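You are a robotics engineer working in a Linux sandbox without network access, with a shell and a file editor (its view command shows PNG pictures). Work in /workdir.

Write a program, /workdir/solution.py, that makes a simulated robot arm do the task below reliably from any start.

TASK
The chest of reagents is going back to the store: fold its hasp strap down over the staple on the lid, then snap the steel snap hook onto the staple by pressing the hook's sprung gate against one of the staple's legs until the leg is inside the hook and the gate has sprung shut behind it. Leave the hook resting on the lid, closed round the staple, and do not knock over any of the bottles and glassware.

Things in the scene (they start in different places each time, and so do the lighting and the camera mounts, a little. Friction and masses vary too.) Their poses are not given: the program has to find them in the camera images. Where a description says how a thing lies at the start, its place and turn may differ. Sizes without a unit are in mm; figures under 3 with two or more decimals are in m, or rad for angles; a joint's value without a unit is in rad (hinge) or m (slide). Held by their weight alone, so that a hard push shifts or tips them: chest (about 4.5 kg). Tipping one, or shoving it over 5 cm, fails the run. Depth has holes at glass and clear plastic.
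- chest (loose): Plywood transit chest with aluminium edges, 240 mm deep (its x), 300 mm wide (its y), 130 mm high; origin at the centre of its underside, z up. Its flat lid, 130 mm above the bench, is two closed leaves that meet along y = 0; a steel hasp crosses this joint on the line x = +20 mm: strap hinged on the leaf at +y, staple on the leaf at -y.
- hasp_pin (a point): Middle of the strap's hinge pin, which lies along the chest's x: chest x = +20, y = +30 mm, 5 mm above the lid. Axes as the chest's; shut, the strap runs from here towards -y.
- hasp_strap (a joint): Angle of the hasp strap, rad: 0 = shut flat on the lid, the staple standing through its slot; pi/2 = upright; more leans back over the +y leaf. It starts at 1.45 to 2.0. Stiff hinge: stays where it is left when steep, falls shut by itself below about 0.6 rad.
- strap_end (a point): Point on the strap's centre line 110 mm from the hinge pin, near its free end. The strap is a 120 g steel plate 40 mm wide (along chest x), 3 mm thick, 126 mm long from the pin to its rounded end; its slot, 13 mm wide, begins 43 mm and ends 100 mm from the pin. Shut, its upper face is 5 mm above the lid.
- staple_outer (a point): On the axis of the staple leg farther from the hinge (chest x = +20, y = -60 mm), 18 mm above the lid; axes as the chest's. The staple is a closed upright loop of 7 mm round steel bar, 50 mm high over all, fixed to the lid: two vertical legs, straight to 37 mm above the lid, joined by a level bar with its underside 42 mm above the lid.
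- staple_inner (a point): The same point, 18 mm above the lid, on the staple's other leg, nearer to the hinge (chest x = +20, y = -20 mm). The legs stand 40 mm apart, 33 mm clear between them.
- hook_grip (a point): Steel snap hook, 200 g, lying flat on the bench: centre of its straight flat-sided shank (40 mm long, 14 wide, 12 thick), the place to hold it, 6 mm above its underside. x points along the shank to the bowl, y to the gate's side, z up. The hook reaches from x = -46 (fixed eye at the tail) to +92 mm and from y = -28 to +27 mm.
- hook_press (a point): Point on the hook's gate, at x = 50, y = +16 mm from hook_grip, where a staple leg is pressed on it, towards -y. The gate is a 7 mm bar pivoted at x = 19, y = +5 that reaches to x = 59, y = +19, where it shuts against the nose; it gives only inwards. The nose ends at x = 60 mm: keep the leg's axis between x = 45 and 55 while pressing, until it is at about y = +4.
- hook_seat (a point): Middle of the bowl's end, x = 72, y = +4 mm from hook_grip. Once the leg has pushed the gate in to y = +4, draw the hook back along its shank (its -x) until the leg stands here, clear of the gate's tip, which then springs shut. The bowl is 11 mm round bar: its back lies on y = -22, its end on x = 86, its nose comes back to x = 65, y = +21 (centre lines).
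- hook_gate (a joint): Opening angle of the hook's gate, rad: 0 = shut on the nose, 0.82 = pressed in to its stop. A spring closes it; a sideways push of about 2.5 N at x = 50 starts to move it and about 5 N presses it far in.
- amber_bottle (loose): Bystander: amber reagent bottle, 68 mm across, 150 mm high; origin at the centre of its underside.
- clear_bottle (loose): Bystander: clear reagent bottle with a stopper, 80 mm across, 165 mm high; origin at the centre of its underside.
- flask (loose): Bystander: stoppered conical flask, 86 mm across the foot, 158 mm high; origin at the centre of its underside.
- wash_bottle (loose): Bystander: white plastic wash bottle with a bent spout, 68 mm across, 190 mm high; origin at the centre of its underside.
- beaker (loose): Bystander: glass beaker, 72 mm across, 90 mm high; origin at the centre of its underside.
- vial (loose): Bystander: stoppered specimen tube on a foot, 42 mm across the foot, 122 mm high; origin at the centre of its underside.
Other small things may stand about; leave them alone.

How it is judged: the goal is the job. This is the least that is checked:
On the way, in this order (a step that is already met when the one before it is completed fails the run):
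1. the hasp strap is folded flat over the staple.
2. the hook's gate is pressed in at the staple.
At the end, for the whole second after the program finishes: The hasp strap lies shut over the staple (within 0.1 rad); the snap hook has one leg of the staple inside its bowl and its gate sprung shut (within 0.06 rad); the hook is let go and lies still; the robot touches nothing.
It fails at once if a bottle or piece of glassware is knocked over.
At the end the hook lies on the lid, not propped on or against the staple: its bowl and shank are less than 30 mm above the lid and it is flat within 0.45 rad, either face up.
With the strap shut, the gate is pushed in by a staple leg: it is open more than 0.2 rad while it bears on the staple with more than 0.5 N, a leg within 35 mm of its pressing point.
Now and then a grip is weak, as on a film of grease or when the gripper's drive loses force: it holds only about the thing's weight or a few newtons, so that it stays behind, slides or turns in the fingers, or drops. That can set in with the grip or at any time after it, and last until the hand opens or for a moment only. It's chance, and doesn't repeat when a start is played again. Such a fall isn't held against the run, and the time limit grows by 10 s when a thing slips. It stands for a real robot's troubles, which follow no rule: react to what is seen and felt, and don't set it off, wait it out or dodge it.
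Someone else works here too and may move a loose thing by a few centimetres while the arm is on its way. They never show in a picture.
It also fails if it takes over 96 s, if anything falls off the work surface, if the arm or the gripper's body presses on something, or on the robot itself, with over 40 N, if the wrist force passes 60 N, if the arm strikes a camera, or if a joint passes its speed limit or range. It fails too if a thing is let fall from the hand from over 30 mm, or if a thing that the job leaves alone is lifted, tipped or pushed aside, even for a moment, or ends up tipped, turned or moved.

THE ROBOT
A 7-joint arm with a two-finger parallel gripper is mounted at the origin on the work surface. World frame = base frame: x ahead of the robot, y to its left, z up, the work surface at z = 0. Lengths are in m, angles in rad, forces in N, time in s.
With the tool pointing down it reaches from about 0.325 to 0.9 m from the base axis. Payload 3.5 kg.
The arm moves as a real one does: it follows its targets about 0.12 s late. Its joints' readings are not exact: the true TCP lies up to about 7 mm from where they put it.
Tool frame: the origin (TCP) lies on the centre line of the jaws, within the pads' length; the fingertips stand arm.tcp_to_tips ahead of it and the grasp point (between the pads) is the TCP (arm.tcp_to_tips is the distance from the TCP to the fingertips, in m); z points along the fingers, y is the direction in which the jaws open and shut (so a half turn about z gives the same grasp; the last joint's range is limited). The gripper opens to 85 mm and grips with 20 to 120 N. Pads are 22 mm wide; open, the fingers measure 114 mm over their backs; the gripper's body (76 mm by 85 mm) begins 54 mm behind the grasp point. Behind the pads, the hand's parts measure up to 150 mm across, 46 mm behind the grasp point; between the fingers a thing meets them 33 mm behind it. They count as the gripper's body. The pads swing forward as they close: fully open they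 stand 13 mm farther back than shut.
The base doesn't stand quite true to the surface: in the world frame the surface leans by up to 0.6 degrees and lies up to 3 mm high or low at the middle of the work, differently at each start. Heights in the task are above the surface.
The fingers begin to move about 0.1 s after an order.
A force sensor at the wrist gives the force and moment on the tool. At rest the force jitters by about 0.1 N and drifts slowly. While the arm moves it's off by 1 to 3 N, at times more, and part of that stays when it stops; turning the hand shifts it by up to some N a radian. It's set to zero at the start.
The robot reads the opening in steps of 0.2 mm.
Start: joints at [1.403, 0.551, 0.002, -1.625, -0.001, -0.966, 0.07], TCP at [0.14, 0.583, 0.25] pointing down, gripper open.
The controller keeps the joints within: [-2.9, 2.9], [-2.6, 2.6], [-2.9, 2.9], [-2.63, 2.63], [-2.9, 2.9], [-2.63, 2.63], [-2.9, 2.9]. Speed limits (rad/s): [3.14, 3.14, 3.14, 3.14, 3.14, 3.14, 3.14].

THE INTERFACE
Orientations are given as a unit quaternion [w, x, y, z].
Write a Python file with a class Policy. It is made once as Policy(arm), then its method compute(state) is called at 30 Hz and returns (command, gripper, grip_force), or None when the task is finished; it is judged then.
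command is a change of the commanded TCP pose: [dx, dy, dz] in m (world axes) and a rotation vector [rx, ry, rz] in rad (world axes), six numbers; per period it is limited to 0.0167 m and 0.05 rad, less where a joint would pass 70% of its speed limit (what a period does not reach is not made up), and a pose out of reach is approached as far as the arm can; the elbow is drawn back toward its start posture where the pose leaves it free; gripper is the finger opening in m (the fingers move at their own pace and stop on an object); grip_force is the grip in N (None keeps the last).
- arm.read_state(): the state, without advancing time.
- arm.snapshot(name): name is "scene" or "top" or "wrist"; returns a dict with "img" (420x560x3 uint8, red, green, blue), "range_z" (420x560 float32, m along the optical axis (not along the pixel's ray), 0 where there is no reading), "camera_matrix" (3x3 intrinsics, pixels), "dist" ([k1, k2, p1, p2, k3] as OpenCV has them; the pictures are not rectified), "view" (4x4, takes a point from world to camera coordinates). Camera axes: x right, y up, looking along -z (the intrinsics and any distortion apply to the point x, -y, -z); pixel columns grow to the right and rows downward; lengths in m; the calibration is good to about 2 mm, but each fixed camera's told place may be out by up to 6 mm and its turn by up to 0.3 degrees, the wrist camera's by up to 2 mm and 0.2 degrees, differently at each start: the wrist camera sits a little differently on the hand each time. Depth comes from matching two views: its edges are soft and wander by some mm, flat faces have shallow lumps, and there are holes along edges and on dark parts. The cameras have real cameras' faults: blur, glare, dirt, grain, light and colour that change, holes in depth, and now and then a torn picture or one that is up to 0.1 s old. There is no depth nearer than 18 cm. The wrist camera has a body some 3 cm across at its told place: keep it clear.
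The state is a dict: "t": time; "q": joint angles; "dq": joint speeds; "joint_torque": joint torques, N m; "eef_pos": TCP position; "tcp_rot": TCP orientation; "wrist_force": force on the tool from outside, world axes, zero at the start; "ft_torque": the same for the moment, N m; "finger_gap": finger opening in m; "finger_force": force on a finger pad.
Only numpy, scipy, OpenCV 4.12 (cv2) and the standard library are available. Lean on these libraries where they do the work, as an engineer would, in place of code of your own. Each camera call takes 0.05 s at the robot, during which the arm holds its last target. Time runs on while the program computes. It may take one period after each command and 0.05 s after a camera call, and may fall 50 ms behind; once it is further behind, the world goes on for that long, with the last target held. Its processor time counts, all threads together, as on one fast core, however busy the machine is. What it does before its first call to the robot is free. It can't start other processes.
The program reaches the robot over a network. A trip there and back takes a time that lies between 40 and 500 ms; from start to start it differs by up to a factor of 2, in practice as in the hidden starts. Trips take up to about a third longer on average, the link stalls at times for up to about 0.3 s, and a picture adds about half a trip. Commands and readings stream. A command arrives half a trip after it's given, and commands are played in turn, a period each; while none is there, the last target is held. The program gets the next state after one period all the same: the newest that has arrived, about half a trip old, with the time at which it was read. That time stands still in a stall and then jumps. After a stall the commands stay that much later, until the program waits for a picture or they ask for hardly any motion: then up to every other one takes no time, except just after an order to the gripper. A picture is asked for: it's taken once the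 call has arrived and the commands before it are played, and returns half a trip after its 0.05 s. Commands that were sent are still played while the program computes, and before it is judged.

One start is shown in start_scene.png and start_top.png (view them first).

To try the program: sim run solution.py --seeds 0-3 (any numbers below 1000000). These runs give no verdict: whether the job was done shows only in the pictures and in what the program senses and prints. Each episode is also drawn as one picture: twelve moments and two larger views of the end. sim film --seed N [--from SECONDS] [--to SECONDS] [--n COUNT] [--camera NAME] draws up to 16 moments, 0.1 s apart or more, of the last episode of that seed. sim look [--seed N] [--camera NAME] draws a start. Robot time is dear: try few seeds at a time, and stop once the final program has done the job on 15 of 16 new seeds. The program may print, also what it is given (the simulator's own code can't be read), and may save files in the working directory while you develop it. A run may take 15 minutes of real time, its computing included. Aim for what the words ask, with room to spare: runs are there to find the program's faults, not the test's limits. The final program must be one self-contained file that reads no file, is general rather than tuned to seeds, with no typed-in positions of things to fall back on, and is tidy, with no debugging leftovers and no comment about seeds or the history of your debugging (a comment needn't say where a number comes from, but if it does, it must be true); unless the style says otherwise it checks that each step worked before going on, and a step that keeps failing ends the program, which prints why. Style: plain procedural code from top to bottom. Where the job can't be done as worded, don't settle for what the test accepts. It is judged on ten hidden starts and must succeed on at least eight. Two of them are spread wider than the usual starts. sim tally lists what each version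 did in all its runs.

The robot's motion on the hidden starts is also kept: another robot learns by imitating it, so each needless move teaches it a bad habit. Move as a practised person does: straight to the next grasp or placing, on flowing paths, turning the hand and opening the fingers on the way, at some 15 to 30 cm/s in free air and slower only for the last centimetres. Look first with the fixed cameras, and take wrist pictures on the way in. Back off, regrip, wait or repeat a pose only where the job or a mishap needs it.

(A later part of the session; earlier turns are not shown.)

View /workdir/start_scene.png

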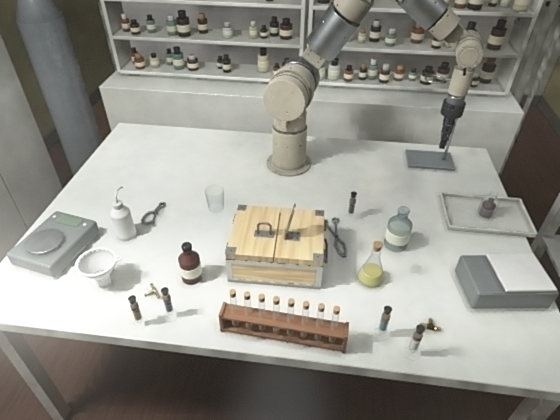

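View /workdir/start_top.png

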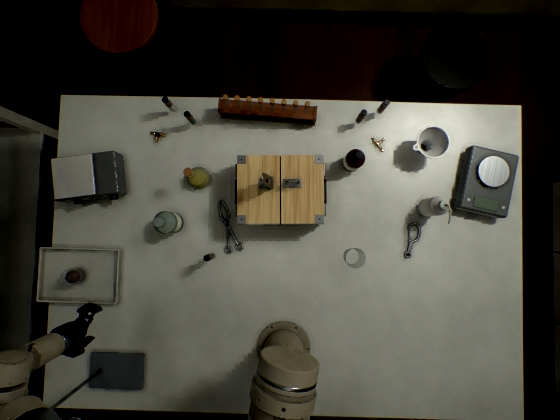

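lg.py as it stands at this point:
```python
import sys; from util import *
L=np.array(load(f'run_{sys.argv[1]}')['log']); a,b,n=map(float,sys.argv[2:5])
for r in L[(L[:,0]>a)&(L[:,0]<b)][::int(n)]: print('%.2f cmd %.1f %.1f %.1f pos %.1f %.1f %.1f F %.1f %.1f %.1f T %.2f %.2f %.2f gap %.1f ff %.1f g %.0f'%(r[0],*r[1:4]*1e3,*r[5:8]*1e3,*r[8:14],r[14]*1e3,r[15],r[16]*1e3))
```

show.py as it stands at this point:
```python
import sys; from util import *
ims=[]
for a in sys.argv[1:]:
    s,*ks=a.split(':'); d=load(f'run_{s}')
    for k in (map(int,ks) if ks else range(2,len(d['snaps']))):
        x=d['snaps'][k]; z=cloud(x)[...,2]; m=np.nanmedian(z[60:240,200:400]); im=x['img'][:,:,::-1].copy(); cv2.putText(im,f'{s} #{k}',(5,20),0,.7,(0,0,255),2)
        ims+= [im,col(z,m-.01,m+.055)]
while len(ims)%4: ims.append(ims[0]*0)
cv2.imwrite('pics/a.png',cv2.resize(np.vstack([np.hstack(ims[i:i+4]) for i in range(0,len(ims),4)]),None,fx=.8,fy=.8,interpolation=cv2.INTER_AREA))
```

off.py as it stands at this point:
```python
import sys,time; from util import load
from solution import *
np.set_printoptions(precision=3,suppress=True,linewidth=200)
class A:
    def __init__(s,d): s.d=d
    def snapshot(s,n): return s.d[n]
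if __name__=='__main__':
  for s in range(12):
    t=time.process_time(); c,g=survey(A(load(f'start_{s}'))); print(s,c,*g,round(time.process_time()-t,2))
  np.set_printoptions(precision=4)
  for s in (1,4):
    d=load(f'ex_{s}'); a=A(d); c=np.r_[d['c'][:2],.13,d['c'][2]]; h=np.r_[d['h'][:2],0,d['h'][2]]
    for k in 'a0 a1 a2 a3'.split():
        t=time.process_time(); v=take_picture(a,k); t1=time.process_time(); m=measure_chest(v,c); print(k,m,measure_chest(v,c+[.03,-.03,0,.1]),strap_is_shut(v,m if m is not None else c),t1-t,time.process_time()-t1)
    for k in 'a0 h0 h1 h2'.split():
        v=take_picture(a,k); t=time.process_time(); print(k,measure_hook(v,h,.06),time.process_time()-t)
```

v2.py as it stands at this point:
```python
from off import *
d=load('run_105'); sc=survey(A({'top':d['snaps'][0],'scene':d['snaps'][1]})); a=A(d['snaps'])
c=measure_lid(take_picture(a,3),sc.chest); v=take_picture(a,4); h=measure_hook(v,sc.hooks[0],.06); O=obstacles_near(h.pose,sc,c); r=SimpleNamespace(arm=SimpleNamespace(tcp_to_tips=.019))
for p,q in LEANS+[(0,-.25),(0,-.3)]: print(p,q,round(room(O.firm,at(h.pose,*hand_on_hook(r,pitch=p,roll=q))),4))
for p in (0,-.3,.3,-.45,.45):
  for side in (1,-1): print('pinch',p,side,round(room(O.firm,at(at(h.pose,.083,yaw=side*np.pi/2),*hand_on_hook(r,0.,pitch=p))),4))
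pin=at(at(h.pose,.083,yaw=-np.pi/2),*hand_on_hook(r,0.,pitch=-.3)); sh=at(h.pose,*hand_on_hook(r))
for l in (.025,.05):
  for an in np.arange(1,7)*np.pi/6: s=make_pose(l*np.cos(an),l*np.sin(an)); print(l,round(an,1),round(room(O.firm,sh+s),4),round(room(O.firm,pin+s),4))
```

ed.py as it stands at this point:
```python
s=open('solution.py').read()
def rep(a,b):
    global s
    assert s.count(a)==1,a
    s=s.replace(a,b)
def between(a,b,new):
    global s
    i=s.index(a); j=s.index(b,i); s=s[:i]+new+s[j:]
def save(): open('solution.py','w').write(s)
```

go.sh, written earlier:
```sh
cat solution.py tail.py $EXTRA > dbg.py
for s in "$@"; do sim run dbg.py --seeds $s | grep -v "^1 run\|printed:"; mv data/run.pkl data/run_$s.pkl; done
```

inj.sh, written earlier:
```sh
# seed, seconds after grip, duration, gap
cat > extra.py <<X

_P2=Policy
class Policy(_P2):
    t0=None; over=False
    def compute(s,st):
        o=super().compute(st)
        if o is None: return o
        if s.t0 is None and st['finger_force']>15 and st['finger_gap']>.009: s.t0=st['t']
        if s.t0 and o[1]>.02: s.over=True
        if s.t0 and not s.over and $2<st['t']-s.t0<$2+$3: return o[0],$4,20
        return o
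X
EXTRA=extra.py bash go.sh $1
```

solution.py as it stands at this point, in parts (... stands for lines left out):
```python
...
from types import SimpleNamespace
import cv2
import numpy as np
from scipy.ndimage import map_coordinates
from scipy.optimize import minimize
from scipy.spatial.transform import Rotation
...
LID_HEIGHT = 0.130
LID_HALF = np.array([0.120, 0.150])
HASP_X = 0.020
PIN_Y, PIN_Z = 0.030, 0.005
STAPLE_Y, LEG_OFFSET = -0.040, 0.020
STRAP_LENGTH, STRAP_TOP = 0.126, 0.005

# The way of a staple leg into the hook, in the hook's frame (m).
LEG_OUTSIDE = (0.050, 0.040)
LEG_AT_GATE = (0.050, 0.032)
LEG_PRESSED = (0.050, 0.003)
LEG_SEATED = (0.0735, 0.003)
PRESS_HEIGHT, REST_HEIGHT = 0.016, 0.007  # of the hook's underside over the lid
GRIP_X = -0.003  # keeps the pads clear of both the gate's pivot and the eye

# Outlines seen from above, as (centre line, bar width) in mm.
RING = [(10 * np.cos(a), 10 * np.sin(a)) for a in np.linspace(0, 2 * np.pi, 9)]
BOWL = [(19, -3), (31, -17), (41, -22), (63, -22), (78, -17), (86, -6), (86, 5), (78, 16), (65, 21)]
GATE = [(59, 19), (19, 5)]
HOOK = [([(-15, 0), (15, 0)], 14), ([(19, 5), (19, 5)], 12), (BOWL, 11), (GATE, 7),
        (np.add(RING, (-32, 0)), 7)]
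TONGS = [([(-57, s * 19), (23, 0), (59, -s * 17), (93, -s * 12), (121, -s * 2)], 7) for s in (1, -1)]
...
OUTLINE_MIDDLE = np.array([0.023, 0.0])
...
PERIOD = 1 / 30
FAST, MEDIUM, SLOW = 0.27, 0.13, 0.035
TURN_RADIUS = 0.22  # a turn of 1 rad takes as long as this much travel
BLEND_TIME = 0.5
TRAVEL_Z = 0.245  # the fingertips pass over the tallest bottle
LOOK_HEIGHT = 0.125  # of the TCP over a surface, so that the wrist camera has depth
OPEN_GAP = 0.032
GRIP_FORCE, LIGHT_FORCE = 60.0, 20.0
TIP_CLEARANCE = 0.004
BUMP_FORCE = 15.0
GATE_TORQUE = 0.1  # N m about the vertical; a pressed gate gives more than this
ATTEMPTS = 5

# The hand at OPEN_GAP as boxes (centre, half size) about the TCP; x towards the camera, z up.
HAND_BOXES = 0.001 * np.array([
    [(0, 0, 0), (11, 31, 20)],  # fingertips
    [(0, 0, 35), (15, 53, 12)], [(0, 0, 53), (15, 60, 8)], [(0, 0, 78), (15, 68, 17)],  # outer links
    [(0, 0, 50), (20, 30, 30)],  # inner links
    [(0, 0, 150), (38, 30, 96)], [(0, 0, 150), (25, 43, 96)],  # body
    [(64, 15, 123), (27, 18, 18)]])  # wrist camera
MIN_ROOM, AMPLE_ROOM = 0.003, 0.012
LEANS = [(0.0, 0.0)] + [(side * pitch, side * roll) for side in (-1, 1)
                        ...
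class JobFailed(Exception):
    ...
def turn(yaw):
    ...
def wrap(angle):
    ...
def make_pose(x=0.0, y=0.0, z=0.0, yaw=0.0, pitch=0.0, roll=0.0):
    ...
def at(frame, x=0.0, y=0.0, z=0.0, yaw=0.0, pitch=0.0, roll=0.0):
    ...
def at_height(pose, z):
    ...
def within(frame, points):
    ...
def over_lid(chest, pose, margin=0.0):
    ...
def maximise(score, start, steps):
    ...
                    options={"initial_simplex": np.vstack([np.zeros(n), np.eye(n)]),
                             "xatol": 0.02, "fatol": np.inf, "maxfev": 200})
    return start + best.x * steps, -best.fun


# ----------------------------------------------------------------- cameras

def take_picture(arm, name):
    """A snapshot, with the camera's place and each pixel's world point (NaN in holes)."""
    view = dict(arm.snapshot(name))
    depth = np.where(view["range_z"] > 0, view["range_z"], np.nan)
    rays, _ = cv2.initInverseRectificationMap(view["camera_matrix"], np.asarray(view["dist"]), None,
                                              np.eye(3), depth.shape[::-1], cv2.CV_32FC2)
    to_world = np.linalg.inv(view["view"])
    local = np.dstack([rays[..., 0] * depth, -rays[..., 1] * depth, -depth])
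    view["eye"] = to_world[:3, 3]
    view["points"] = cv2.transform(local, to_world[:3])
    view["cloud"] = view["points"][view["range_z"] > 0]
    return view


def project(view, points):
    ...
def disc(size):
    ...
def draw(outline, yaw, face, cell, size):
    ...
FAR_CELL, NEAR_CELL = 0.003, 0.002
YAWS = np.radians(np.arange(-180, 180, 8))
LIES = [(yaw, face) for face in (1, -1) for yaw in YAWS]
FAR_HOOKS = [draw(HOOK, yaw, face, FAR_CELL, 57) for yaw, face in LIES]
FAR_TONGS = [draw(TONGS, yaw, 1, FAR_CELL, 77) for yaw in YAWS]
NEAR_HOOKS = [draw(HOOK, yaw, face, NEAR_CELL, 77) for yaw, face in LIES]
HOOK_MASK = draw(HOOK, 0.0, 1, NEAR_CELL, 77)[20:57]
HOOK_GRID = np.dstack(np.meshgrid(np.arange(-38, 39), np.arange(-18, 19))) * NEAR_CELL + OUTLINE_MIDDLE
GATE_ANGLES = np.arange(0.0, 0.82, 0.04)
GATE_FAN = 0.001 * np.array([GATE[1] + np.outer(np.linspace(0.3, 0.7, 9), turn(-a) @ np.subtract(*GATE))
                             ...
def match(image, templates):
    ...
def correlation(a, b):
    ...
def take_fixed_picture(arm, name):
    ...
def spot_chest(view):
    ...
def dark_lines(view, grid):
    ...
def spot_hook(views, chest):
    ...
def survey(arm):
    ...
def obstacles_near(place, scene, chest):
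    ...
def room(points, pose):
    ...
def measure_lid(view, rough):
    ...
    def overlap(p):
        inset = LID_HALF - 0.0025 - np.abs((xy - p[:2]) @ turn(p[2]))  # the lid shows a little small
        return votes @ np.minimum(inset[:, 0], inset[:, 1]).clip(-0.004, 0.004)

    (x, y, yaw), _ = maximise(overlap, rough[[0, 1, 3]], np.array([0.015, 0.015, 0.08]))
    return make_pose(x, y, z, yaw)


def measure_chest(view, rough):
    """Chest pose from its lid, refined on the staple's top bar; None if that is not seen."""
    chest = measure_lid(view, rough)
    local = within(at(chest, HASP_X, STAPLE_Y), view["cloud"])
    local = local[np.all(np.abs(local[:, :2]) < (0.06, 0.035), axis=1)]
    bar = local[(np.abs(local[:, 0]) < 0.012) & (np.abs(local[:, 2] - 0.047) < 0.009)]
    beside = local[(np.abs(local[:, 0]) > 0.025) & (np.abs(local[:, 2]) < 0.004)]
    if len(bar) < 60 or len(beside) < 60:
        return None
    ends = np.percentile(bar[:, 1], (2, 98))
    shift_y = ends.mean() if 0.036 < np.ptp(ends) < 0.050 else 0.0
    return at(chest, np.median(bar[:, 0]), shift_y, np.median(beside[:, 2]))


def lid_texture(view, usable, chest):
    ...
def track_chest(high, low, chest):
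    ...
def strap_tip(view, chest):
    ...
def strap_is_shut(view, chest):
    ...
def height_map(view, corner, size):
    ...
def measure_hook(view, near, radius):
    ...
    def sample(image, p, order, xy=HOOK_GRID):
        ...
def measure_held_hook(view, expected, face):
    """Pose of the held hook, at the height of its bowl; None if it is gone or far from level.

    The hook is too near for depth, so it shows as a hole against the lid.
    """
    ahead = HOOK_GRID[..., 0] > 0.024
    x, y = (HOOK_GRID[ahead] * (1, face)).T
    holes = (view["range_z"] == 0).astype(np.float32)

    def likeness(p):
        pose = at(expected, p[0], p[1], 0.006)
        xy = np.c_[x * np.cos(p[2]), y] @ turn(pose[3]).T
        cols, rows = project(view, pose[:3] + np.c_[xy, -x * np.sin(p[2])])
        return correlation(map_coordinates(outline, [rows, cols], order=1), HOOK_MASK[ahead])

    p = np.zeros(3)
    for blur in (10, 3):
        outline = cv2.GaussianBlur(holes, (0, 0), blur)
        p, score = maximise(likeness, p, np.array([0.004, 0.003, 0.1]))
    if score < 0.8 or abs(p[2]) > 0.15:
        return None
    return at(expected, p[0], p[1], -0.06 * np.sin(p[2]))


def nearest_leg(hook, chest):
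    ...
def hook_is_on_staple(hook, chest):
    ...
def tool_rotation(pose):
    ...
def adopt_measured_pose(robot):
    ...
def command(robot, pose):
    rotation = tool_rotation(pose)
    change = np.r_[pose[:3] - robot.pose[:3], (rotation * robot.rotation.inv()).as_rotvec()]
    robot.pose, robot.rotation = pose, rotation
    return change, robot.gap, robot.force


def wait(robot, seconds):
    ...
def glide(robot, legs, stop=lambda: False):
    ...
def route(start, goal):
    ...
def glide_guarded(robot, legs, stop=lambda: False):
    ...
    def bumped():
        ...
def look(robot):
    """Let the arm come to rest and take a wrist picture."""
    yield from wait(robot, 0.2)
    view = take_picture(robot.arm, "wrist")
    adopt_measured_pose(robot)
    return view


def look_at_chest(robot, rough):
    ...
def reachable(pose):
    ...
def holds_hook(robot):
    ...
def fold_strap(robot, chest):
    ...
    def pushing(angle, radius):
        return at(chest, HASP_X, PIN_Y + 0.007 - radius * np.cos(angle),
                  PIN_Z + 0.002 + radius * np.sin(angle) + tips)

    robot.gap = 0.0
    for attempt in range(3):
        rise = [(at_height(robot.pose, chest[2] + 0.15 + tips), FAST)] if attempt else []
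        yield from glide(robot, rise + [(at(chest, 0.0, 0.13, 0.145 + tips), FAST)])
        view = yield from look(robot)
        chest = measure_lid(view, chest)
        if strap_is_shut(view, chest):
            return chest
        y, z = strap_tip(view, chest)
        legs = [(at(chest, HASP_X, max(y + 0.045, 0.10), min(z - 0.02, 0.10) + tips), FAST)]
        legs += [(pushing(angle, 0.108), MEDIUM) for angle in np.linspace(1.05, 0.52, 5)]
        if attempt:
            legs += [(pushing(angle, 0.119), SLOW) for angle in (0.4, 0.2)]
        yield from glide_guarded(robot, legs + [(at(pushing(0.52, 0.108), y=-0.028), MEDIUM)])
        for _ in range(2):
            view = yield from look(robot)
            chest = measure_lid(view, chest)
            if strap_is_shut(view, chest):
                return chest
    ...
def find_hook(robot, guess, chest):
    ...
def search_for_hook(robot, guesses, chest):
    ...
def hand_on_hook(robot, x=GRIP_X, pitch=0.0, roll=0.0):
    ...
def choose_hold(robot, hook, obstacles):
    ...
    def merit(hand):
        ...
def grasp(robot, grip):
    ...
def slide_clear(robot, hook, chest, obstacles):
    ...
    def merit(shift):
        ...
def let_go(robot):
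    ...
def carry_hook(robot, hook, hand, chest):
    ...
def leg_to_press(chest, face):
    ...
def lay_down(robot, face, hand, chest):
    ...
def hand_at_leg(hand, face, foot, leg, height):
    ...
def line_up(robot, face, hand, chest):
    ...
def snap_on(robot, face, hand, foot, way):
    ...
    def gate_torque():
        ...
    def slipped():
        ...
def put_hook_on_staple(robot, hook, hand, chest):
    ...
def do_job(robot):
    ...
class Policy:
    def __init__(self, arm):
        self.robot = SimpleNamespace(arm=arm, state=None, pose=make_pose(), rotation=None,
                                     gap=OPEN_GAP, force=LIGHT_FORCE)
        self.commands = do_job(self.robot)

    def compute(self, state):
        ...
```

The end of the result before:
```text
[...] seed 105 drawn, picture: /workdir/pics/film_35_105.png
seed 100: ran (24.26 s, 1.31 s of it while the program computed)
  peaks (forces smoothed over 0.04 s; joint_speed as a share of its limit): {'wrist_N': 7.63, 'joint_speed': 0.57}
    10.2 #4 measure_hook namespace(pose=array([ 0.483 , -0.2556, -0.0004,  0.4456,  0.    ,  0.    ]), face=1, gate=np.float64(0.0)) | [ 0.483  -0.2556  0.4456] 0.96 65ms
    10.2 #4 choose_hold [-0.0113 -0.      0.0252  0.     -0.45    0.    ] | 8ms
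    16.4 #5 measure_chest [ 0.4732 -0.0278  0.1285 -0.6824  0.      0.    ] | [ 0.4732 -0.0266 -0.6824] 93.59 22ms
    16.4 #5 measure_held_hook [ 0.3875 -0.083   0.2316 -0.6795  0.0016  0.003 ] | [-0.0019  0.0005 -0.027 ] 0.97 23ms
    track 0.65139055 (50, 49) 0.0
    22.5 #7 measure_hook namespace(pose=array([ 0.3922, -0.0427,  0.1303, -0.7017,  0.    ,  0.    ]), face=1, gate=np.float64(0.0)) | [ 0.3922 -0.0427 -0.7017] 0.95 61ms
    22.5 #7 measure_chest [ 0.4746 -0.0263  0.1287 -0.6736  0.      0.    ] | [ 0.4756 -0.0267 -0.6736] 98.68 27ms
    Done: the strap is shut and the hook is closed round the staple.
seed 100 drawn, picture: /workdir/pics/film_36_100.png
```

```bash
cd /workdir; python3 lg.py 105 21.8 26 4; python3 show.py 105:6:9 101:5 11:5; cat > v2.py <<'E'
from off import *
import solution as S
for s,k in ((0,5),(4,5),(11,5),(13,7),(20,7),(38,5),(101,5),(102,5),(103,6),(104,12),(106,5),(105,6),(105,7),(105,9)):
    d=load(f'run_{s}'); v=take_picture(A(d['snaps']),k); st=v['st']; yaw=Rotation.from_quat(st['tcp_rot'],scalar_first=True).as_euler('ZYX')[0]
    e=at(make_pose(*st['eef_pos'],yaw),.003,0,-.023)
    ahead = HOOK_GRID[..., 0] > 0.016; x,y=HOOK_GRID[ahead].T; o=cv2.GaussianBlur((v['range_z']==0).astype('f'),(0,0),2)
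    def f(p):
        pose = at(e, p[0], p[1], 0.006+p[3]); xy = np.c_[x * np.cos(p[2]), y] @ turn(pose[3]).T
        c, r = project(v, pose[:3] + np.c_[xy, -x * np.sin(p[2])]); return correlation(map_coordinates(o,[r,c],order=1),HOOK_MASK[ahead])
    p,_=maximise(f,np.zeros(4),np.array([.002,.002,.1,.003])); print(s,p*[1e3,1e3,1,1e3],round(st['finger_gap']*1e3,1),round(st['finger_force'],1))
E
python3 v2.py
```

View /workdir/pics/a.png

```text
21.83 cmd 480.4 316.2 23.7 pos 480.1 316.0 28.0 F 0.9 -1.5 -0.2 T 0.04 0.03 -0.03 gap 32.0 ff 0.0 g 32
21.96 cmd 480.4 316.2 23.7 pos 480.7 316.4 27.3 F 1.2 -1.4 0.1 T 0.04 0.02 -0.03 gap 32.0 ff 0.0 g 0
22.08 cmd 480.4 316.2 23.7 pos 480.2 316.2 24.3 F 1.3 -1.1 0.2 T 0.03 0.04 -0.04 gap 32.0 ff 0.0 g 0
22.23 cmd 480.4 316.2 23.7 pos 480.0 315.9 22.7 F 1.4 -1.3 0.2 T 0.03 0.04 -0.02 gap 32.0 ff 0.0 g 0
22.36 cmd 480.4 316.2 23.7 pos 479.8 315.7 22.0 F 0.9 -1.3 -0.2 T 0.03 0.03 -0.02 gap 24.8 ff 0.0 g 0
22.49 cmd 480.4 316.2 23.8 pos 480.0 315.9 22.4 F 0.8 -1.0 -1.4 T 0.06 0.06 -0.02 gap 13.2 ff 24.4 g 0
22.58 cmd 480.4 316.2 27.8 pos 479.9 315.9 22.4 F 0.9 -1.0 -1.6 T 0.05 0.04 -0.01 gap 13.2 ff 24.4 g 0
22.67 cmd 480.4 316.2 44.6 pos 479.9 315.9 22.4 F 0.9 -1.0 -1.7 T 0.06 0.03 -0.01 gap 13.2 ff 24.4 g 0
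22.89 cmd 480.4 316.2 75.3 pos 479.9 315.9 22.6 F 0.7 -0.9 -1.5 T 0.05 0.06 -0.02 gap 11.8 ff 64.3 g 0
23.02 cmd 480.4 316.2 111.0 pos 480.0 315.9 23.7 F 0.7 -1.1 -2.3 T 0.05 0.09 -0.03 gap 11.8 ff 64.3 g 0
23.15 cmd 480.4 316.2 147.0 pos 479.0 315.4 31.5 F 1.2 -1.5 -3.5 T 0.04 0.13 -0.03 gap 11.8 ff 64.2 g 0
23.28 cmd 480.4 316.2 183.0 pos 478.6 315.2 54.7 F 0.9 -2.0 -2.8 T 0.03 0.16 -0.03 gap 11.8 ff 64.2 g 0
23.43 cmd 481.0 314.6 217.3 pos 479.7 315.7 93.8 F 0.8 -1.5 -1.0 T 0.05 0.10 -0.03 gap 11.8 ff 64.3 g 0
23.55 cmd 485.6 301.5 239.7 pos 479.8 315.8 125.7 F 2.2 -1.8 -2.5 T 0.06 0.11 -0.03 gap 11.8 ff 64.3 g 0
23.70 cmd 495.5 273.4 246.2 pos 479.4 315.5 166.3 F 0.7 -2.6 -1.8 T -0.00 0.01 -0.03 gap 11.4 ff 63.2 g 0
23.82 cmd 507.2 240.1 247.4 pos 479.7 315.3 199.9 F 1.1 -1.8 -1.4 T 0.05 0.10 -0.03 gap 11.4 ff 63.1 g 0
23.97 cmd 519.0 206.7 248.5 pos 482.3 309.3 231.9 F 0.9 -0.3 -0.8 T 0.16 0.14 -0.03 gap 11.4 ff 63.1 g 0
24.08 cmd 530.7 173.2 249.6 pos 489.0 291.4 244.9 F -1.0 -0.6 -1.7 T 0.13 0.13 -0.03 gap 11.4 ff 63.1 g 0
24.21 cmd 542.5 139.8 250.6 pos 499.0 261.7 248.1 F 1.1 -0.7 -1.4 T 0.06 0.10 -0.03 gap 11.4 ff 63.1 g 0
24.32 cmd 554.2 106.4 251.7 pos 507.8 233.9 248.7 F 1.7 -1.7 -3.9 T 0.02 0.11 -0.04 gap 11.4 ff 63.1 g 0
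24.49 cmd 566.0 73.0 252.8 pos 523.3 189.9 250.1 F 1.3 -1.9 -1.5 T 0.03 0.10 -0.02 gap 11.4 ff 63.1 g 0
24.62 cmd 577.8 39.6 253.8 pos 534.4 158.7 250.9 F 1.2 -0.8 -2.3 T 0.04 0.05 -0.02 gap 11.4 ff 63.1 g 0
24.77 cmd 588.6 8.7 254.8 pos 547.0 120.9 252.2 F 0.1 -1.5 -3.4 T 0.04 0.11 -0.04 gap 11.4 ff 63.1 g 0
24.87 cmd 594.9 -9.1 255.4 pos 555.9 96.0 253.4 F 0.9 -1.2 -4.0 T 0.04 0.11 -0.04 gap 11.4 ff 63.1 g 0
25.02 cmd 596.2 -12.8 255.5 pos 569.7 56.4 254.6 F 0.8 -1.2 -1.3 T 0.02 0.10 -0.03 gap 11.4 ff 63.1 g 0
25.16 cmd 596.2 -12.8 255.5 pos 581.1 23.4 255.5 F 0.6 -2.2 -2.2 T -0.02 0.08 -0.02 gap 11.4 ff 63.1 g 0
25.29 cmd 595.4 -12.1 254.9 pos 590.0 -3.2 256.0 F 0.1 -3.2 -1.9 T -0.11 0.04 -0.02 gap 11.4 ff 63.1 g 0
25.98 cmd 595.4 -12.1 254.9 pos 595.7 -12.8 254.5 F 0.8 -1.2 -2.3 T 0.02 0.09 -0.04 gap 11.4 ff 63.1 g 0
0 [ 0.572 -0.223  0.025  2.971] 11.1 80.7
4 [ 2.4   -0.429  0.19  13.337] 11.4 81.4
11 [-0.283 -0.407  0.179 11.27 ] 12.0 61.1
13 [ 1.441 -0.659  0.079  5.782] 11.3 80.6
20 [ 1.727  0.542  0.149 12.817] 11.1 81.3
38 [ 1.382 -0.225  0.154 10.52 ] 11.8 60.7
101 [ 1.904  0.188  0.128 10.426] 12.0 60.7
102 [ 1.939  0.522  0.142 10.37 ] 12.0 60.6
103 [ 0.739 -0.178  0.102  7.143] 11.8 60.7
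104 [ 1.114  0.222  0.246 13.318] 11.8 60.5
106 [ 2.379  0.144  0.196 13.15 ] 11.8 60.7
105 [ 1.256 -0.939  0.294  6.879] 11.4 63.1
105 [ 1.788 -0.878  0.311  7.663] 11.4 63.1
105 [ 1.652 -1.534  0.258  7.643] 11.4 59.4
```

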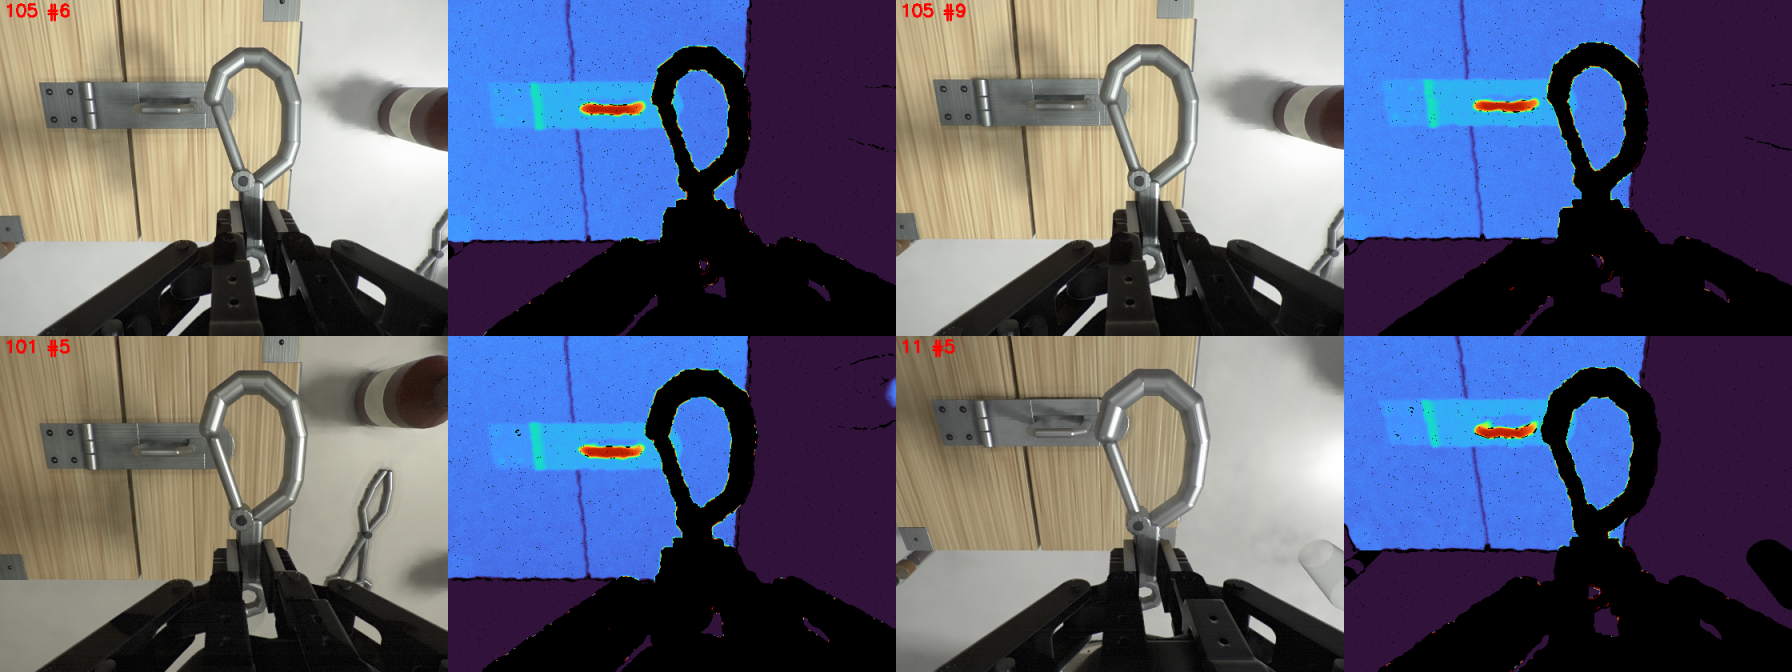

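```bash
cd /workdir; cat > v2.py <<'E'
from off import *
def step(v,c):
    L=within(c,v['cloud'][::3]); on=np.all(abs(L[:,:2])<LID_HALF-.01,1)&(abs(L[:,2])<.004)&(abs(L[:,0]-.02)>.025); off=abs(L[:,2]+.13)<.012
    if off.sum()<100: return np.nan
    P=L[on|off]; X=np.c_[P[:,:2],np.ones(len(P)),P[:,2]<-.05]; k=np.ones(len(P),bool)
    for t in (.003,.0015,.0015): q=np.linalg.lstsq(X[k],P[k,2],rcond=None)[0]; k=abs(X@q-P[:,2])<t
    return -q[3]*1e3
def hasp(v,c):
    g=np.dstack(np.meshgrid(np.arange(-110,90,.1),np.arange(17,23,.5)))[...,::-1]/1000
    z=np.where(g[...,1]<0,.005,.002); W=np.dstack([g@turn(c[3]).T+c[:2],z+c[2]]); u,w=project(v,W); im=cv2.remap(v['img'].astype('f'),u,w,1).mean(0); f=np.log(im[:,0]+5)-np.log(im[:,2]+5)
    from scipy.ndimage import gaussian_filter1d as G
    d=G(f,8,order=1); return (1750+d[1750:1950].argmax()-50-d[50:250].argmin())/10
for s in (0,4,8,11,13,20,38,100,101,102,103,104,106,105):
    d=load(f'run_{s}'); a=A(d['snaps']); c0=spot_chest(take_fixed_picture(a,0)); v2=take_picture(a,2); v3=take_picture(a,3); c2=measure_lid(v2,c0); c3=measure_lid(v3,c2); vl=take_picture(a,-1); cl=measure_lid(vl,c3)
    L=np.array(d['log']); i=np.argmax(L[:,15]>10)
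    print(s,'dz %.1f step %.1f %.1f %.1f hasp %.1f %.1f'%(1e3*(c3[2]-c2[2]),step(v2,c2),step(v3,c3),step(vl,cl),hasp(v3,c3),hasp(vl,cl)),'Fz close',(L[i+2:i+6,10].mean()-L[i-8:i-4,10].mean()).round(1))
E
python3 v2.py
```

```text
0 dz 2.0 step 129.7 129.7 129.8 hasp 169.2 169.3 Fz close 3.6
4 dz 1.8 step 130.1 130.1 130.1 hasp 169.9 169.8 Fz close 16.4
8 dz 1.4 step 129.8 129.9 129.8 hasp 170.0 170.1 Fz close 2.6
11 dz 1.3 step 129.8 129.9 129.9 hasp 169.7 169.8 Fz close 2.0
13 dz 1.2 step 129.9 129.9 130.0 hasp 178.1 169.7 Fz close 4.6
20 dz 2.0 step 130.2 130.2 130.3 hasp 161.3 170.3 Fz close 1.6
38 dz 1.4 step 129.2 129.2 129.3 hasp 168.6 168.5 Fz close 3.6
100 dz 0.8 step 128.9 128.9 128.9 hasp 168.1 167.7 Fz close 8.1
101 dz 1.9 step 129.9 129.8 129.8 hasp 169.5 169.7 Fz close 7.3
102 dz 0.9 step 129.4 129.4 129.4 hasp 164.2 168.9 Fz close 4.1
103 dz 1.5 step 129.5 129.6 129.6 hasp 169.3 169.0 Fz close 3.2
104 dz 0.9 step 129.5 129.5 129.5 hasp 169.3 168.9 Fz close 7.5
106 dz 2.3 step 129.7 129.7 129.7 hasp 170.0 169.4 Fz close 1.9
105 dz 1.6 step 129.6 129.7 129.7 hasp 169.7 169.3 Fz close 1.9
```

```bash
cd /workdir; cat > v2.py <<'E'
from off import *
for s in (0,4,8,11,13,20,38,100,101,102,103,104,106,105):
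    d=load(f'run_{s}'); o=[]
    for k in (2,3):
        h=cv2.morphologyEx(np.uint8(d['snaps'][k]['range_z']==0),cv2.MORPH_OPEN,disc(9)); n,l=cv2.connectedComponents(h); h=l==l[300,315]
        o+=[np.argmax(h[:,300:322],0).mean()]+[np.mean([np.ptp(np.nonzero(h[r])[0]) for r in rr]) for rr in (range(335,375),range(410,420))]
    print(s,np.round(o,1))
ims=[cv2.convertScaleAbs(cv2.resize(load(f'run_{s}')['snaps'][k]['img'][200:360,260:370,::-1],None,fx=4,fy=4,interpolation=cv2.INTER_CUBIC),alpha=1.6) for s,k in ((105,6),(105,9),(4,5),(0,5),(20,7),(38,5),(106,5),(103,6))]
cv2.imwrite('pics/a.png',np.vstack([np.hstack(ims[:4]),np.hstack(ims[4:])]))
E
python3 v2.py; python3 lg.py 105 33.3 35 2
```

View /workdir/pics/a.png

```text
0 [253.8 381.4 505.3 251.  400.5 504.9]
4 [249.6 409.6 511.  248.9 407.1 510.2]
8 [252.5 389.1 514.5 252.9 386.6 514.9]
11 [253.5 378.5 505.4 253.5 379.2 502.9]
13 [251.1 389.5 506.1 242.  393.4 506.2]
20 [251.4 420.6 510.  251.  393.8 511.4]
38 [252.3 402.8 506.7 253.6 379.2 506.7]
100 [252.8 379.  508.7 254.1 377.7 509.3]
101 [253.3 391.6 507.5 252.6 381.1 508.8]
102 [248.9 414.8 512.  248.2 426.  512.2]
103 [252.2 387.7 506.5 252.  385.4 505.8]
104 [251.7 382.8 511.6 253.1 378.7 512.6]
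106 [251.2 394.8 510.6 251.3 391.9 508.8]
105 [249.9 397.4 502.5 250.1 394.7 503.4]
33.34 cmd 547.7 59.7 156.4 pos 547.2 59.4 170.9 F 0.3 -2.2 -0.4 T 0.06 0.01 0.03 gap 32.0 ff 0.0 g 32
33.40 cmd 547.7 59.7 154.9 pos 547.4 59.5 167.0 F -0.4 -2.0 0.2 T 0.06 0.00 0.02 gap 32.0 ff 0.0 g 32
33.48 cmd 547.7 59.7 154.0 pos 547.6 59.6 163.6 F -0.3 -2.1 -0.2 T 0.06 0.01 0.03 gap 32.0 ff 0.0 g 32
33.52 cmd 547.7 59.7 153.6 pos 547.8 59.6 162.1 F 0.1 -2.3 -0.0 T 0.06 0.01 0.03 gap 32.0 ff 0.0 g 32
33.59 cmd 547.7 59.7 153.6 pos 547.9 59.7 159.7 F 0.2 -2.7 -0.1 T 0.06 0.01 0.03 gap 32.0 ff 0.0 g 32
33.64 cmd 547.7 59.7 153.6 pos 547.8 59.8 158.3 F 0.3 -2.7 -0.5 T 0.07 0.02 0.04 gap 32.0 ff 0.0 g 0
33.73 cmd 547.7 59.7 153.6 pos 547.7 59.9 156.4 F 0.5 -2.5 -0.1 T 0.07 0.01 0.03 gap 32.0 ff 0.0 g 0
33.80 cmd 547.7 59.7 153.6 pos 547.6 59.9 155.1 F 0.0 -2.6 -0.2 T 0.07 0.01 0.03 gap 32.0 ff 0.0 g 0
33.85 cmd 547.7 59.7 153.6 pos 547.6 59.9 154.6 F 0.1 -2.6 -0.3 T 0.06 0.01 0.03 gap 32.0 ff 0.0 g 0
33.94 cmd 547.7 59.7 153.6 pos 547.7 59.8 154.4 F 0.1 -2.4 -0.1 T 0.07 0.00 0.03 gap 32.0 ff 0.0 g 0
34.01 cmd 547.7 59.7 153.6 pos 547.7 59.7 154.2 F 0.2 -2.2 -0.4 T 0.07 0.01 0.02 gap 27.3 ff 0.0 g 0
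34.07 cmd 547.7 59.7 153.6 pos 547.6 59.7 154.1 F -0.1 -2.2 -0.1 T 0.05 0.01 0.03 gap 18.7 ff 0.0 g 0
34.13 cmd 547.7 59.7 153.6 pos 548.0 59.7 154.2 F 1.3 -2.4 -1.0 T 0.07 -0.11 0.06 gap 13.2 ff 23.9 g 0
34.20 cmd 547.7 59.7 154.0 pos 547.9 59.7 154.2 F -0.2 -1.8 3.5 T 0.15 0.11 0.04 gap 13.2 ff 24.5 g 0
34.27 cmd 547.7 59.7 155.8 pos 547.9 59.7 154.2 F 0.0 -2.0 3.8 T 0.13 0.04 0.04 gap 13.2 ff 24.4 g 0
34.35 cmd 547.7 59.7 160.4 pos 547.9 59.7 154.3 F -1.3 -2.7 0.7 T 0.02 0.23 0.03 gap 11.8 ff 61.4 g 0
34.38 cmd 547.7 59.7 168.8 pos 548.0 59.7 154.3 F 0.6 -2.1 5.7 T 0.16 -0.15 0.05 gap 11.8 ff 61.8 g 0
34.46 cmd 547.7 59.7 181.2 pos 548.0 59.7 154.3 F 0.9 -1.9 2.9 T 0.15 -0.11 0.06 gap 11.8 ff 61.6 g 0
34.54 cmd 547.7 59.7 196.7 pos 547.7 59.7 154.4 F 0.8 -2.7 -1.4 T 0.08 -0.07 0.06 gap 11.8 ff 61.0 g 0
34.59 cmd 547.9 59.5 213.0 pos 546.6 59.7 155.0 F 0.9 -1.9 -2.7 T 0.13 0.01 0.05 gap 11.8 ff 60.9 g 0
34.66 cmd 548.3 58.7 227.4 pos 545.2 59.5 158.1 F -0.6 -1.5 -3.6 T 0.16 0.07 0.03 gap 11.8 ff 60.9 g 0
34.74 cmd 549.3 57.1 237.7 pos 545.4 59.5 167.9 F -1.3 -1.9 -3.9 T 0.16 0.05 0.02 gap 11.8 ff 60.9 g 0
34.81 cmd 551.0 54.5 243.4 pos 546.6 59.7 180.0 F 0.1 -2.3 -2.9 T 0.15 -0.03 0.03 gap 11.8 ff 60.9 g 0
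34.87 cmd 553.0 51.2 245.8 pos 546.7 59.8 192.2 F -0.8 -3.1 -3.7 T 0.15 0.03 0.02 gap 11.8 ff 60.9 g 0
34.95 cmd 555.3 47.5 246.6 pos 547.3 59.4 212.4 F 0.8 -3.1 0.4 T 0.15 0.03 0.03 gap 11.8 ff 60.9 g 0
34.99 cmd 557.6 43.8 247.1 pos 548.0 59.0 222.2 F 0.2 -3.5 0.6 T 0.16 0.03 0.03 gap 11.8 ff 60.9 g 0
```

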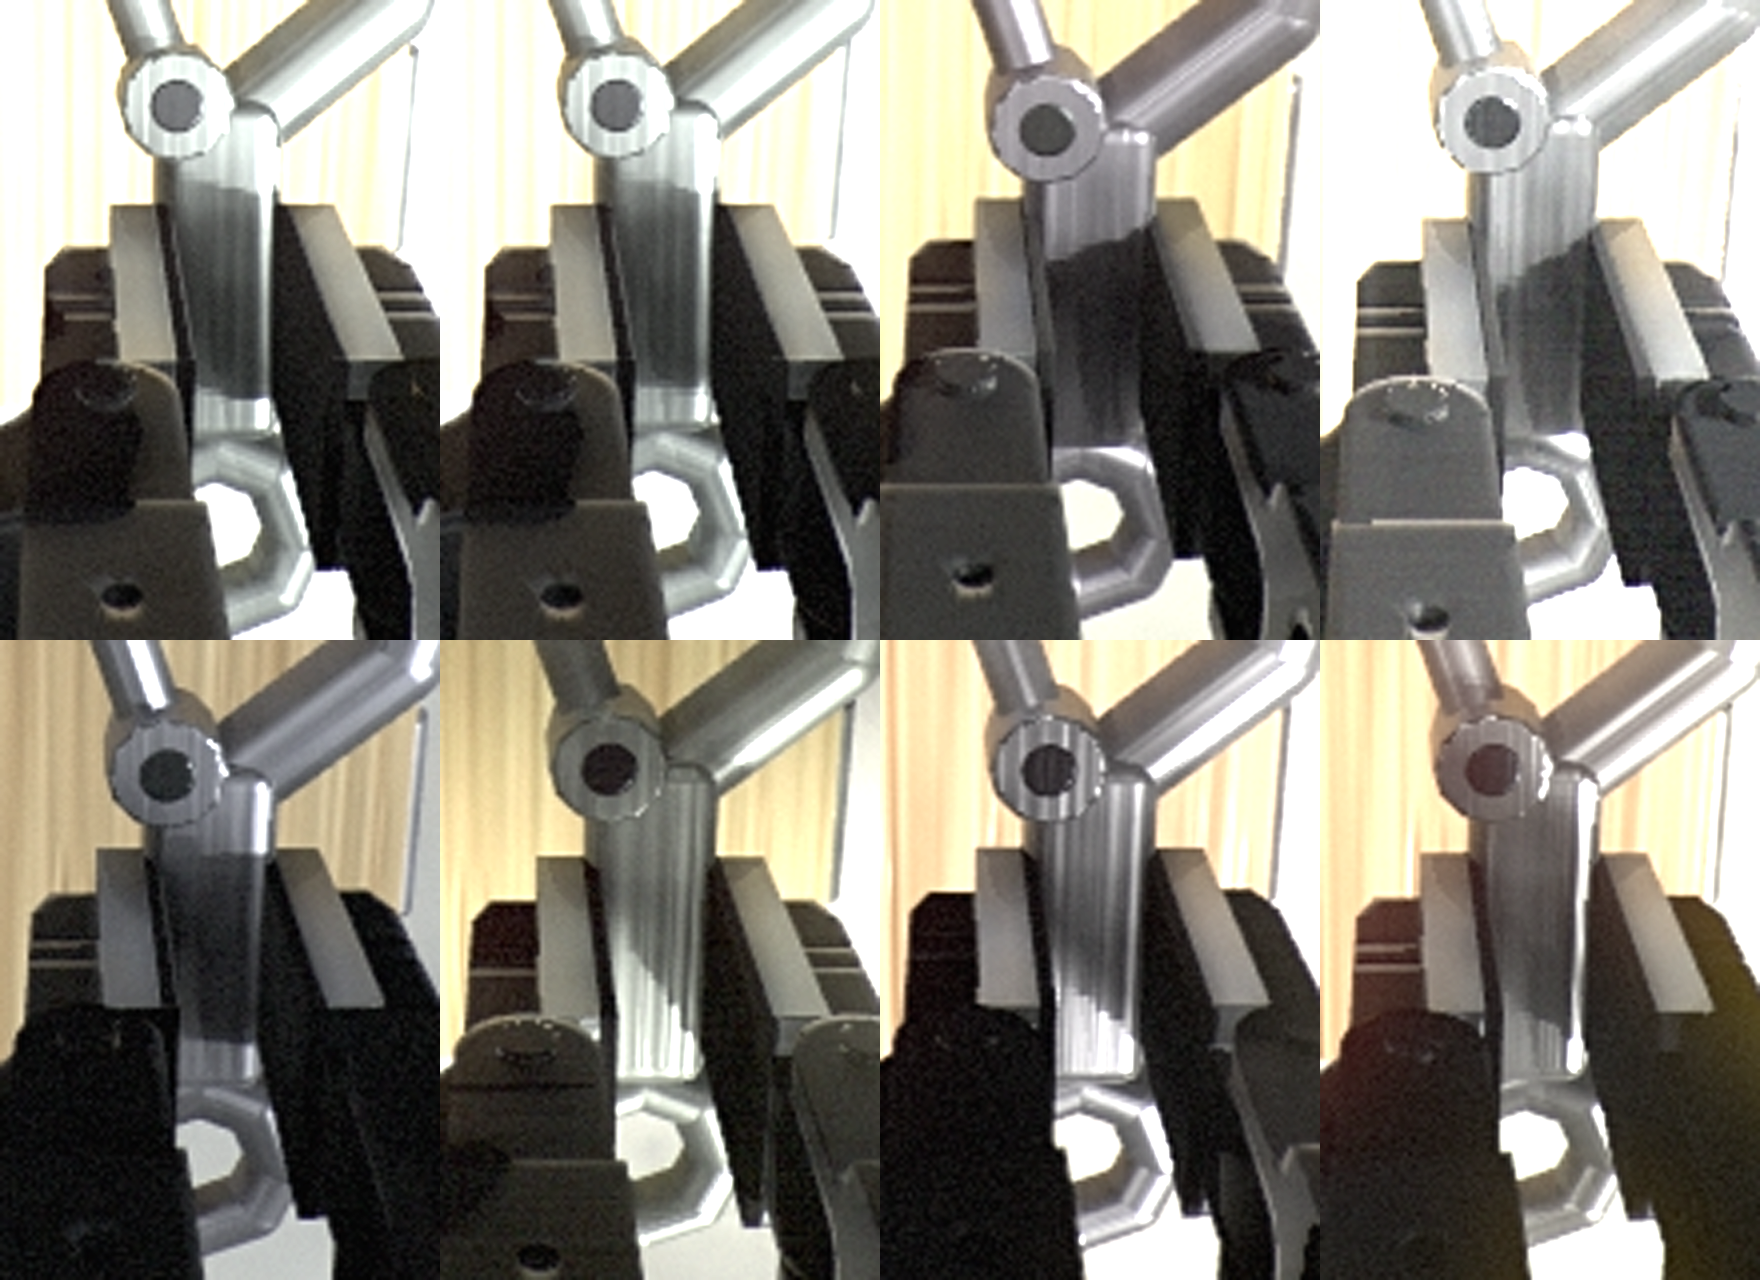

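```bash
cd /workdir; python3 - <<'E'
from ed import *
rep("= 60.0, 20.0\n","= 110.0, 20.0\nFORCE_STEP = 9.0  # per period\n")
rep("GRIP_X = -0.003","GRIP_X = -0.001")
rep("abs(p[2]) > 0.15","abs(p[2]) > 0.2")
rep("    return change, robot.gap, robot.force","    robot.applied_force = min(robot.force, robot.applied_force + FORCE_STEP)\n    return change, robot.gap, robot.applied_force")
rep("gap=OPEN_GAP, force=LIGHT_FORCE)","gap=OPEN_GAP, force=LIGHT_FORCE, applied_force=LIGHT_FORCE,\n                                     depth_gain=1.0, scene=None, home=None)")
rep("def take_picture(arm, name):","def take_picture(arm, name, depth_gain=1.0):")
rep('view["range_z"] > 0, view["range_z"], np.nan','view["range_z"] > 0, view["range_z"] * float(depth_gain), np.nan')
rep('take_picture(robot.arm, "wrist")','take_picture(robot.arm, "wrist", robot.depth_gain)')
rep("def measure_chest",'''def depth_correction(view, chest):
    """Factor on the depth that makes the lid stand at its known height over the bench."""
    points = view["cloud"][::7]
    local = within(chest, points)
    lid = over_lid(chest, points, -0.01) & (np.abs(local[:, 2]) < 0.004)
    bench = np.abs(local[:, 2] + LID_HEIGHT) < 0.008
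    terms = np.c_[local[:, :2], np.ones(len(local)), bench]
    flat = lid | bench
    for _ in range(3):
        if min((flat & lid).sum(), (flat & bench).sum()) < 200:
            return 1.0
        planes = np.linalg.lstsq(terms[flat], local[flat, 2], rcond=None)[0]
        flat = (lid | bench) & (np.abs(terms @ planes - local[:, 2]) < 0.0015)
    return np.clip(-LID_HEIGHT / planes[3], 0.98, 1.02)


def measure_chest''')
rep("""        if strap_is_shut(view, chest):
            return chest
        y, z""","""        robot.depth_gain *= depth_correction(view, chest)
        if strap_is_shut(view, chest):
            return chest
        y, z""")
save()
E
bash go.sh 105; bash inj.sh 107 1.45 0.3 0.02;  bash inj.sh 108 2.2 0.3 0.02; bash inj.sh 109 0.9 0.22 0.0138
```

```text
seed 105: ran (33.24 s, 1.66 s of it while the program computed)
  peaks (forces smoothed over 0.04 s; joint_speed as a share of its limit): {'wrist_N': 5.97, 'joint_speed': 0.34}; upsets: ['chest was moved 29 mm at 6.7 s']
    9.5 #4 measure_hook namespace(pose=array([ 0.5293,  0.2871, -0.0002,  0.0551,  0.    ,  0.    ]), face=1, gate=np.float64(0.0)) | [0.5293 0.2871 0.0551] 0.96 58ms
    9.5 #4 choose_hold None | 16ms
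    There is no room for the hand at the shank; sliding the hook clear.
    20.0 #5 measure_hook namespace(pose=array([0.4832, 0.3132, 0.    , 0.0176, 0.    , 0.    ]), face=1, gate=np.float64(0.0)) | [0.4832 0.3132 0.0176] 0.96 62ms
    20.0 #5 choose_hold [-0.001 -0.     0.023  0.     0.     0.   ] | 12ms
    25.4 #6 measure_chest [0.6044 0.0921 0.1296 0.2605 0.     0.    ] | [0.6029 0.092  0.2605] 94.19 18ms
    25.4 #6 measure_held_hook [ 0.5998 -0.0122  0.2347  0.2657  0.0011 -0.0009] | [ 0.001  -0.0008 -0.0564] 0.97 23ms
    track 0.5433978 (49, 49) 0.0
    31.4 #8 measure_hook namespace(pose=array([0.5687, 0.0156, 0.1306, 0.2681, 0.    , 0.    ]), face=1, gate=np.float64(0.0)) | [0.5687 0.0156 0.2681] 0.95 60ms
    31.4 #8 measure_chest [0.6029 0.093  0.1295 0.2676 0.     0.    ] | [0.6027 0.0937 0.2676] 98.58 27ms
    Done: the strap is shut and the hook is closed round the staple.
seed 105 drawn, picture: /workdir/pics/film_37_105.png
seed 107: ran (19.52 s, 1.44 s of it while the program computed)
  peaks (forces smoothed over 0.04 s; joint_speed as a share of its limit): {'wrist_N': 5.53, 'joint_speed': 0.37}
    10.6 #4 measure_hook namespace(pose=array([ 0.518 ,  0.3186, -0.0045,  0.5413,  0.    ,  0.    ]), face=1, gate=np.float64(0.0)) | [0.518  0.3186 0.5413] 0.96 59ms
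    10.6 #4 choose_hold [-0.001 -0.     0.023  0.     0.     0.   ] | 7ms
    The hook slipped out of the fingers.
    15.4 #5 measure_hook namespace(pose=array([ 0.5026,  0.2277, -0.0037, -0.4287,  0.    ,  0.    ]), face=1, gate=np.float64(0.04)) | [ 0.5026  0.2277 -0.4287] 0.97 57ms
    17.6 #6 measure_hook namespace(pose=array([ 0.5011,  0.2248, -0.0046, -0.4356,  0.    ,  0.    ]), face=1, gate=np.float64(0.0)) | [ 0.5011  0.2248 -0.4356] 0.96 57ms
    17.6 #6 choose_hold None | 11ms
    There is no room for the hand at the shank; sliding the hook clear.
    Stopped: the hand cannot get at the hook without striking something.
seed 107 drawn, picture: /workdir/pics/film_38_107.png
seed 108: ran (31.44 s, 1.87 s of it while the program computed)
  peaks (forces smoothed over 0.04 s; joint_speed as a share of its limit): {'wrist_N': 5.42, 'joint_speed': 0.28}; upsets: ['chest was moved 27 mm at 5.5 s']
    10.2 #4 measure_hook namespace(pose=array([ 0.4066,  0.3252, -0.0005,  0.4346,  0.    ,  0.    ]), face=1, gate=np.float64(0.0)) | [0.4066 0.3252 0.4346] 0.94 59ms
    10.2 #4 choose_hold [-0.001 -0.     0.023  0.     0.     0.   ] | 4ms
    The hook slipped out of the fingers.
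    15.9 #5 measure_hook None | 50ms
    16.6 #6 measure_hook namespace(pose=array([0.4858, 0.0364, 0.1293, 1.2919, 0.    , 0.    ]), face=-1, gate=np.float64(0.0)) | [0.4858 0.0364 1.2919] 0.94 237ms
    18.9 #7 measure_hook namespace(pose=array([0.4855, 0.0337, 0.1291, 1.296 , 0.    , 0.    ]), face=-1, gate=np.float64(0.0)) | [0.4855 0.0337 1.296 ] 0.93 68ms
    18.9 #7 measure_chest [0.5085 0.0181 0.1282 0.1436 0.     0.    ] | [0.5086 0.0181 0.1436] 99.96 27ms
    18.9 #7 choose_hold [ 0.0042 -0.      0.0249  0.      0.3     0.    ] | 11ms
    23.3 #8 measure_chest [0.5081 0.0185 0.1281 0.1498 0.     0.    ] | [0.5089 0.0186 0.1498] 89.83 21ms
    23.3 #8 measure_held_hook [ 0.4762  0.0351  0.26    0.1438 -0.0004  0.0014] | [ 0.0006  0.001  -0.042 ] 0.97 23ms
    track 0.3695567 (49, 50) 0.0
    The gate was not felt to open.
    29.6 #10 measure_hook namespace(pose=array([ 0.4552, -0.0073,  0.1291,  0.153 ,  0.    ,  0.    ]), face=-1, gate=np.float64(0.0)) | [ 0.4552 -0.0073  0.153 ] 0.94 63ms
    29.6 #10 measure_chest [0.5079 0.0176 0.1285 0.1499 0.     0.    ] | [0.5094 0.018  0.1499] 94.99 27ms
    Done: the strap is shut and the hook is closed round the staple.
seed 108 drawn, picture: /workdir/pics/film_39_108.png
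seed 109: ran (23.11 s, 1.24 s of it while the program computed)
  peaks (forces smoothed over 0.04 s; joint_speed as a share of its limit): {'wrist_N': 4.58, 'joint_speed': 0.21}
    10.2 #4 measure_hook namespace(pose=array([ 0.4052, -0.313 ,  0.003 ,  0.0012,  0.    ,  0.    ]), face=1, gate=np.float64(0.0)) | [ 0.4052 -0.313   0.0012] 0.95 62ms
    10.2 #4 choose_hold [-0.001 -0.     0.023  0.     0.     0.   ] | 3ms
    15.4 #5 measure_chest [ 0.5425  0.1317  0.1295 -0.095   0.      0.    ] | [ 0.5424  0.131  -0.095 ] 93.69 23ms
    15.4 #5 measure_held_hook [ 0.5014  0.031   0.2307 -0.0893  0.0018  0.0006] | [-0.0004 -0.0021  0.0024] 0.98 25ms
    track 0.5915732 (49, 49) 0.0
    21.2 #7 measure_hook namespace(pose=array([ 0.4821,  0.0729,  0.1304, -0.0969,  0.    ,  0.    ]), face=1, gate=np.float64(0.0)) | [ 0.4821  0.0729 -0.0969] 0.95 59ms
    21.2 #7 measure_chest [ 0.5417  0.1317  0.1294 -0.0913  0.      0.    ] | [ 0.542   0.1308 -0.0913] 98.61 27ms
    Done: the strap is shut and the hook is closed round the staple.
seed 109 drawn, picture: /workdir/pics/film_40_109.png
```

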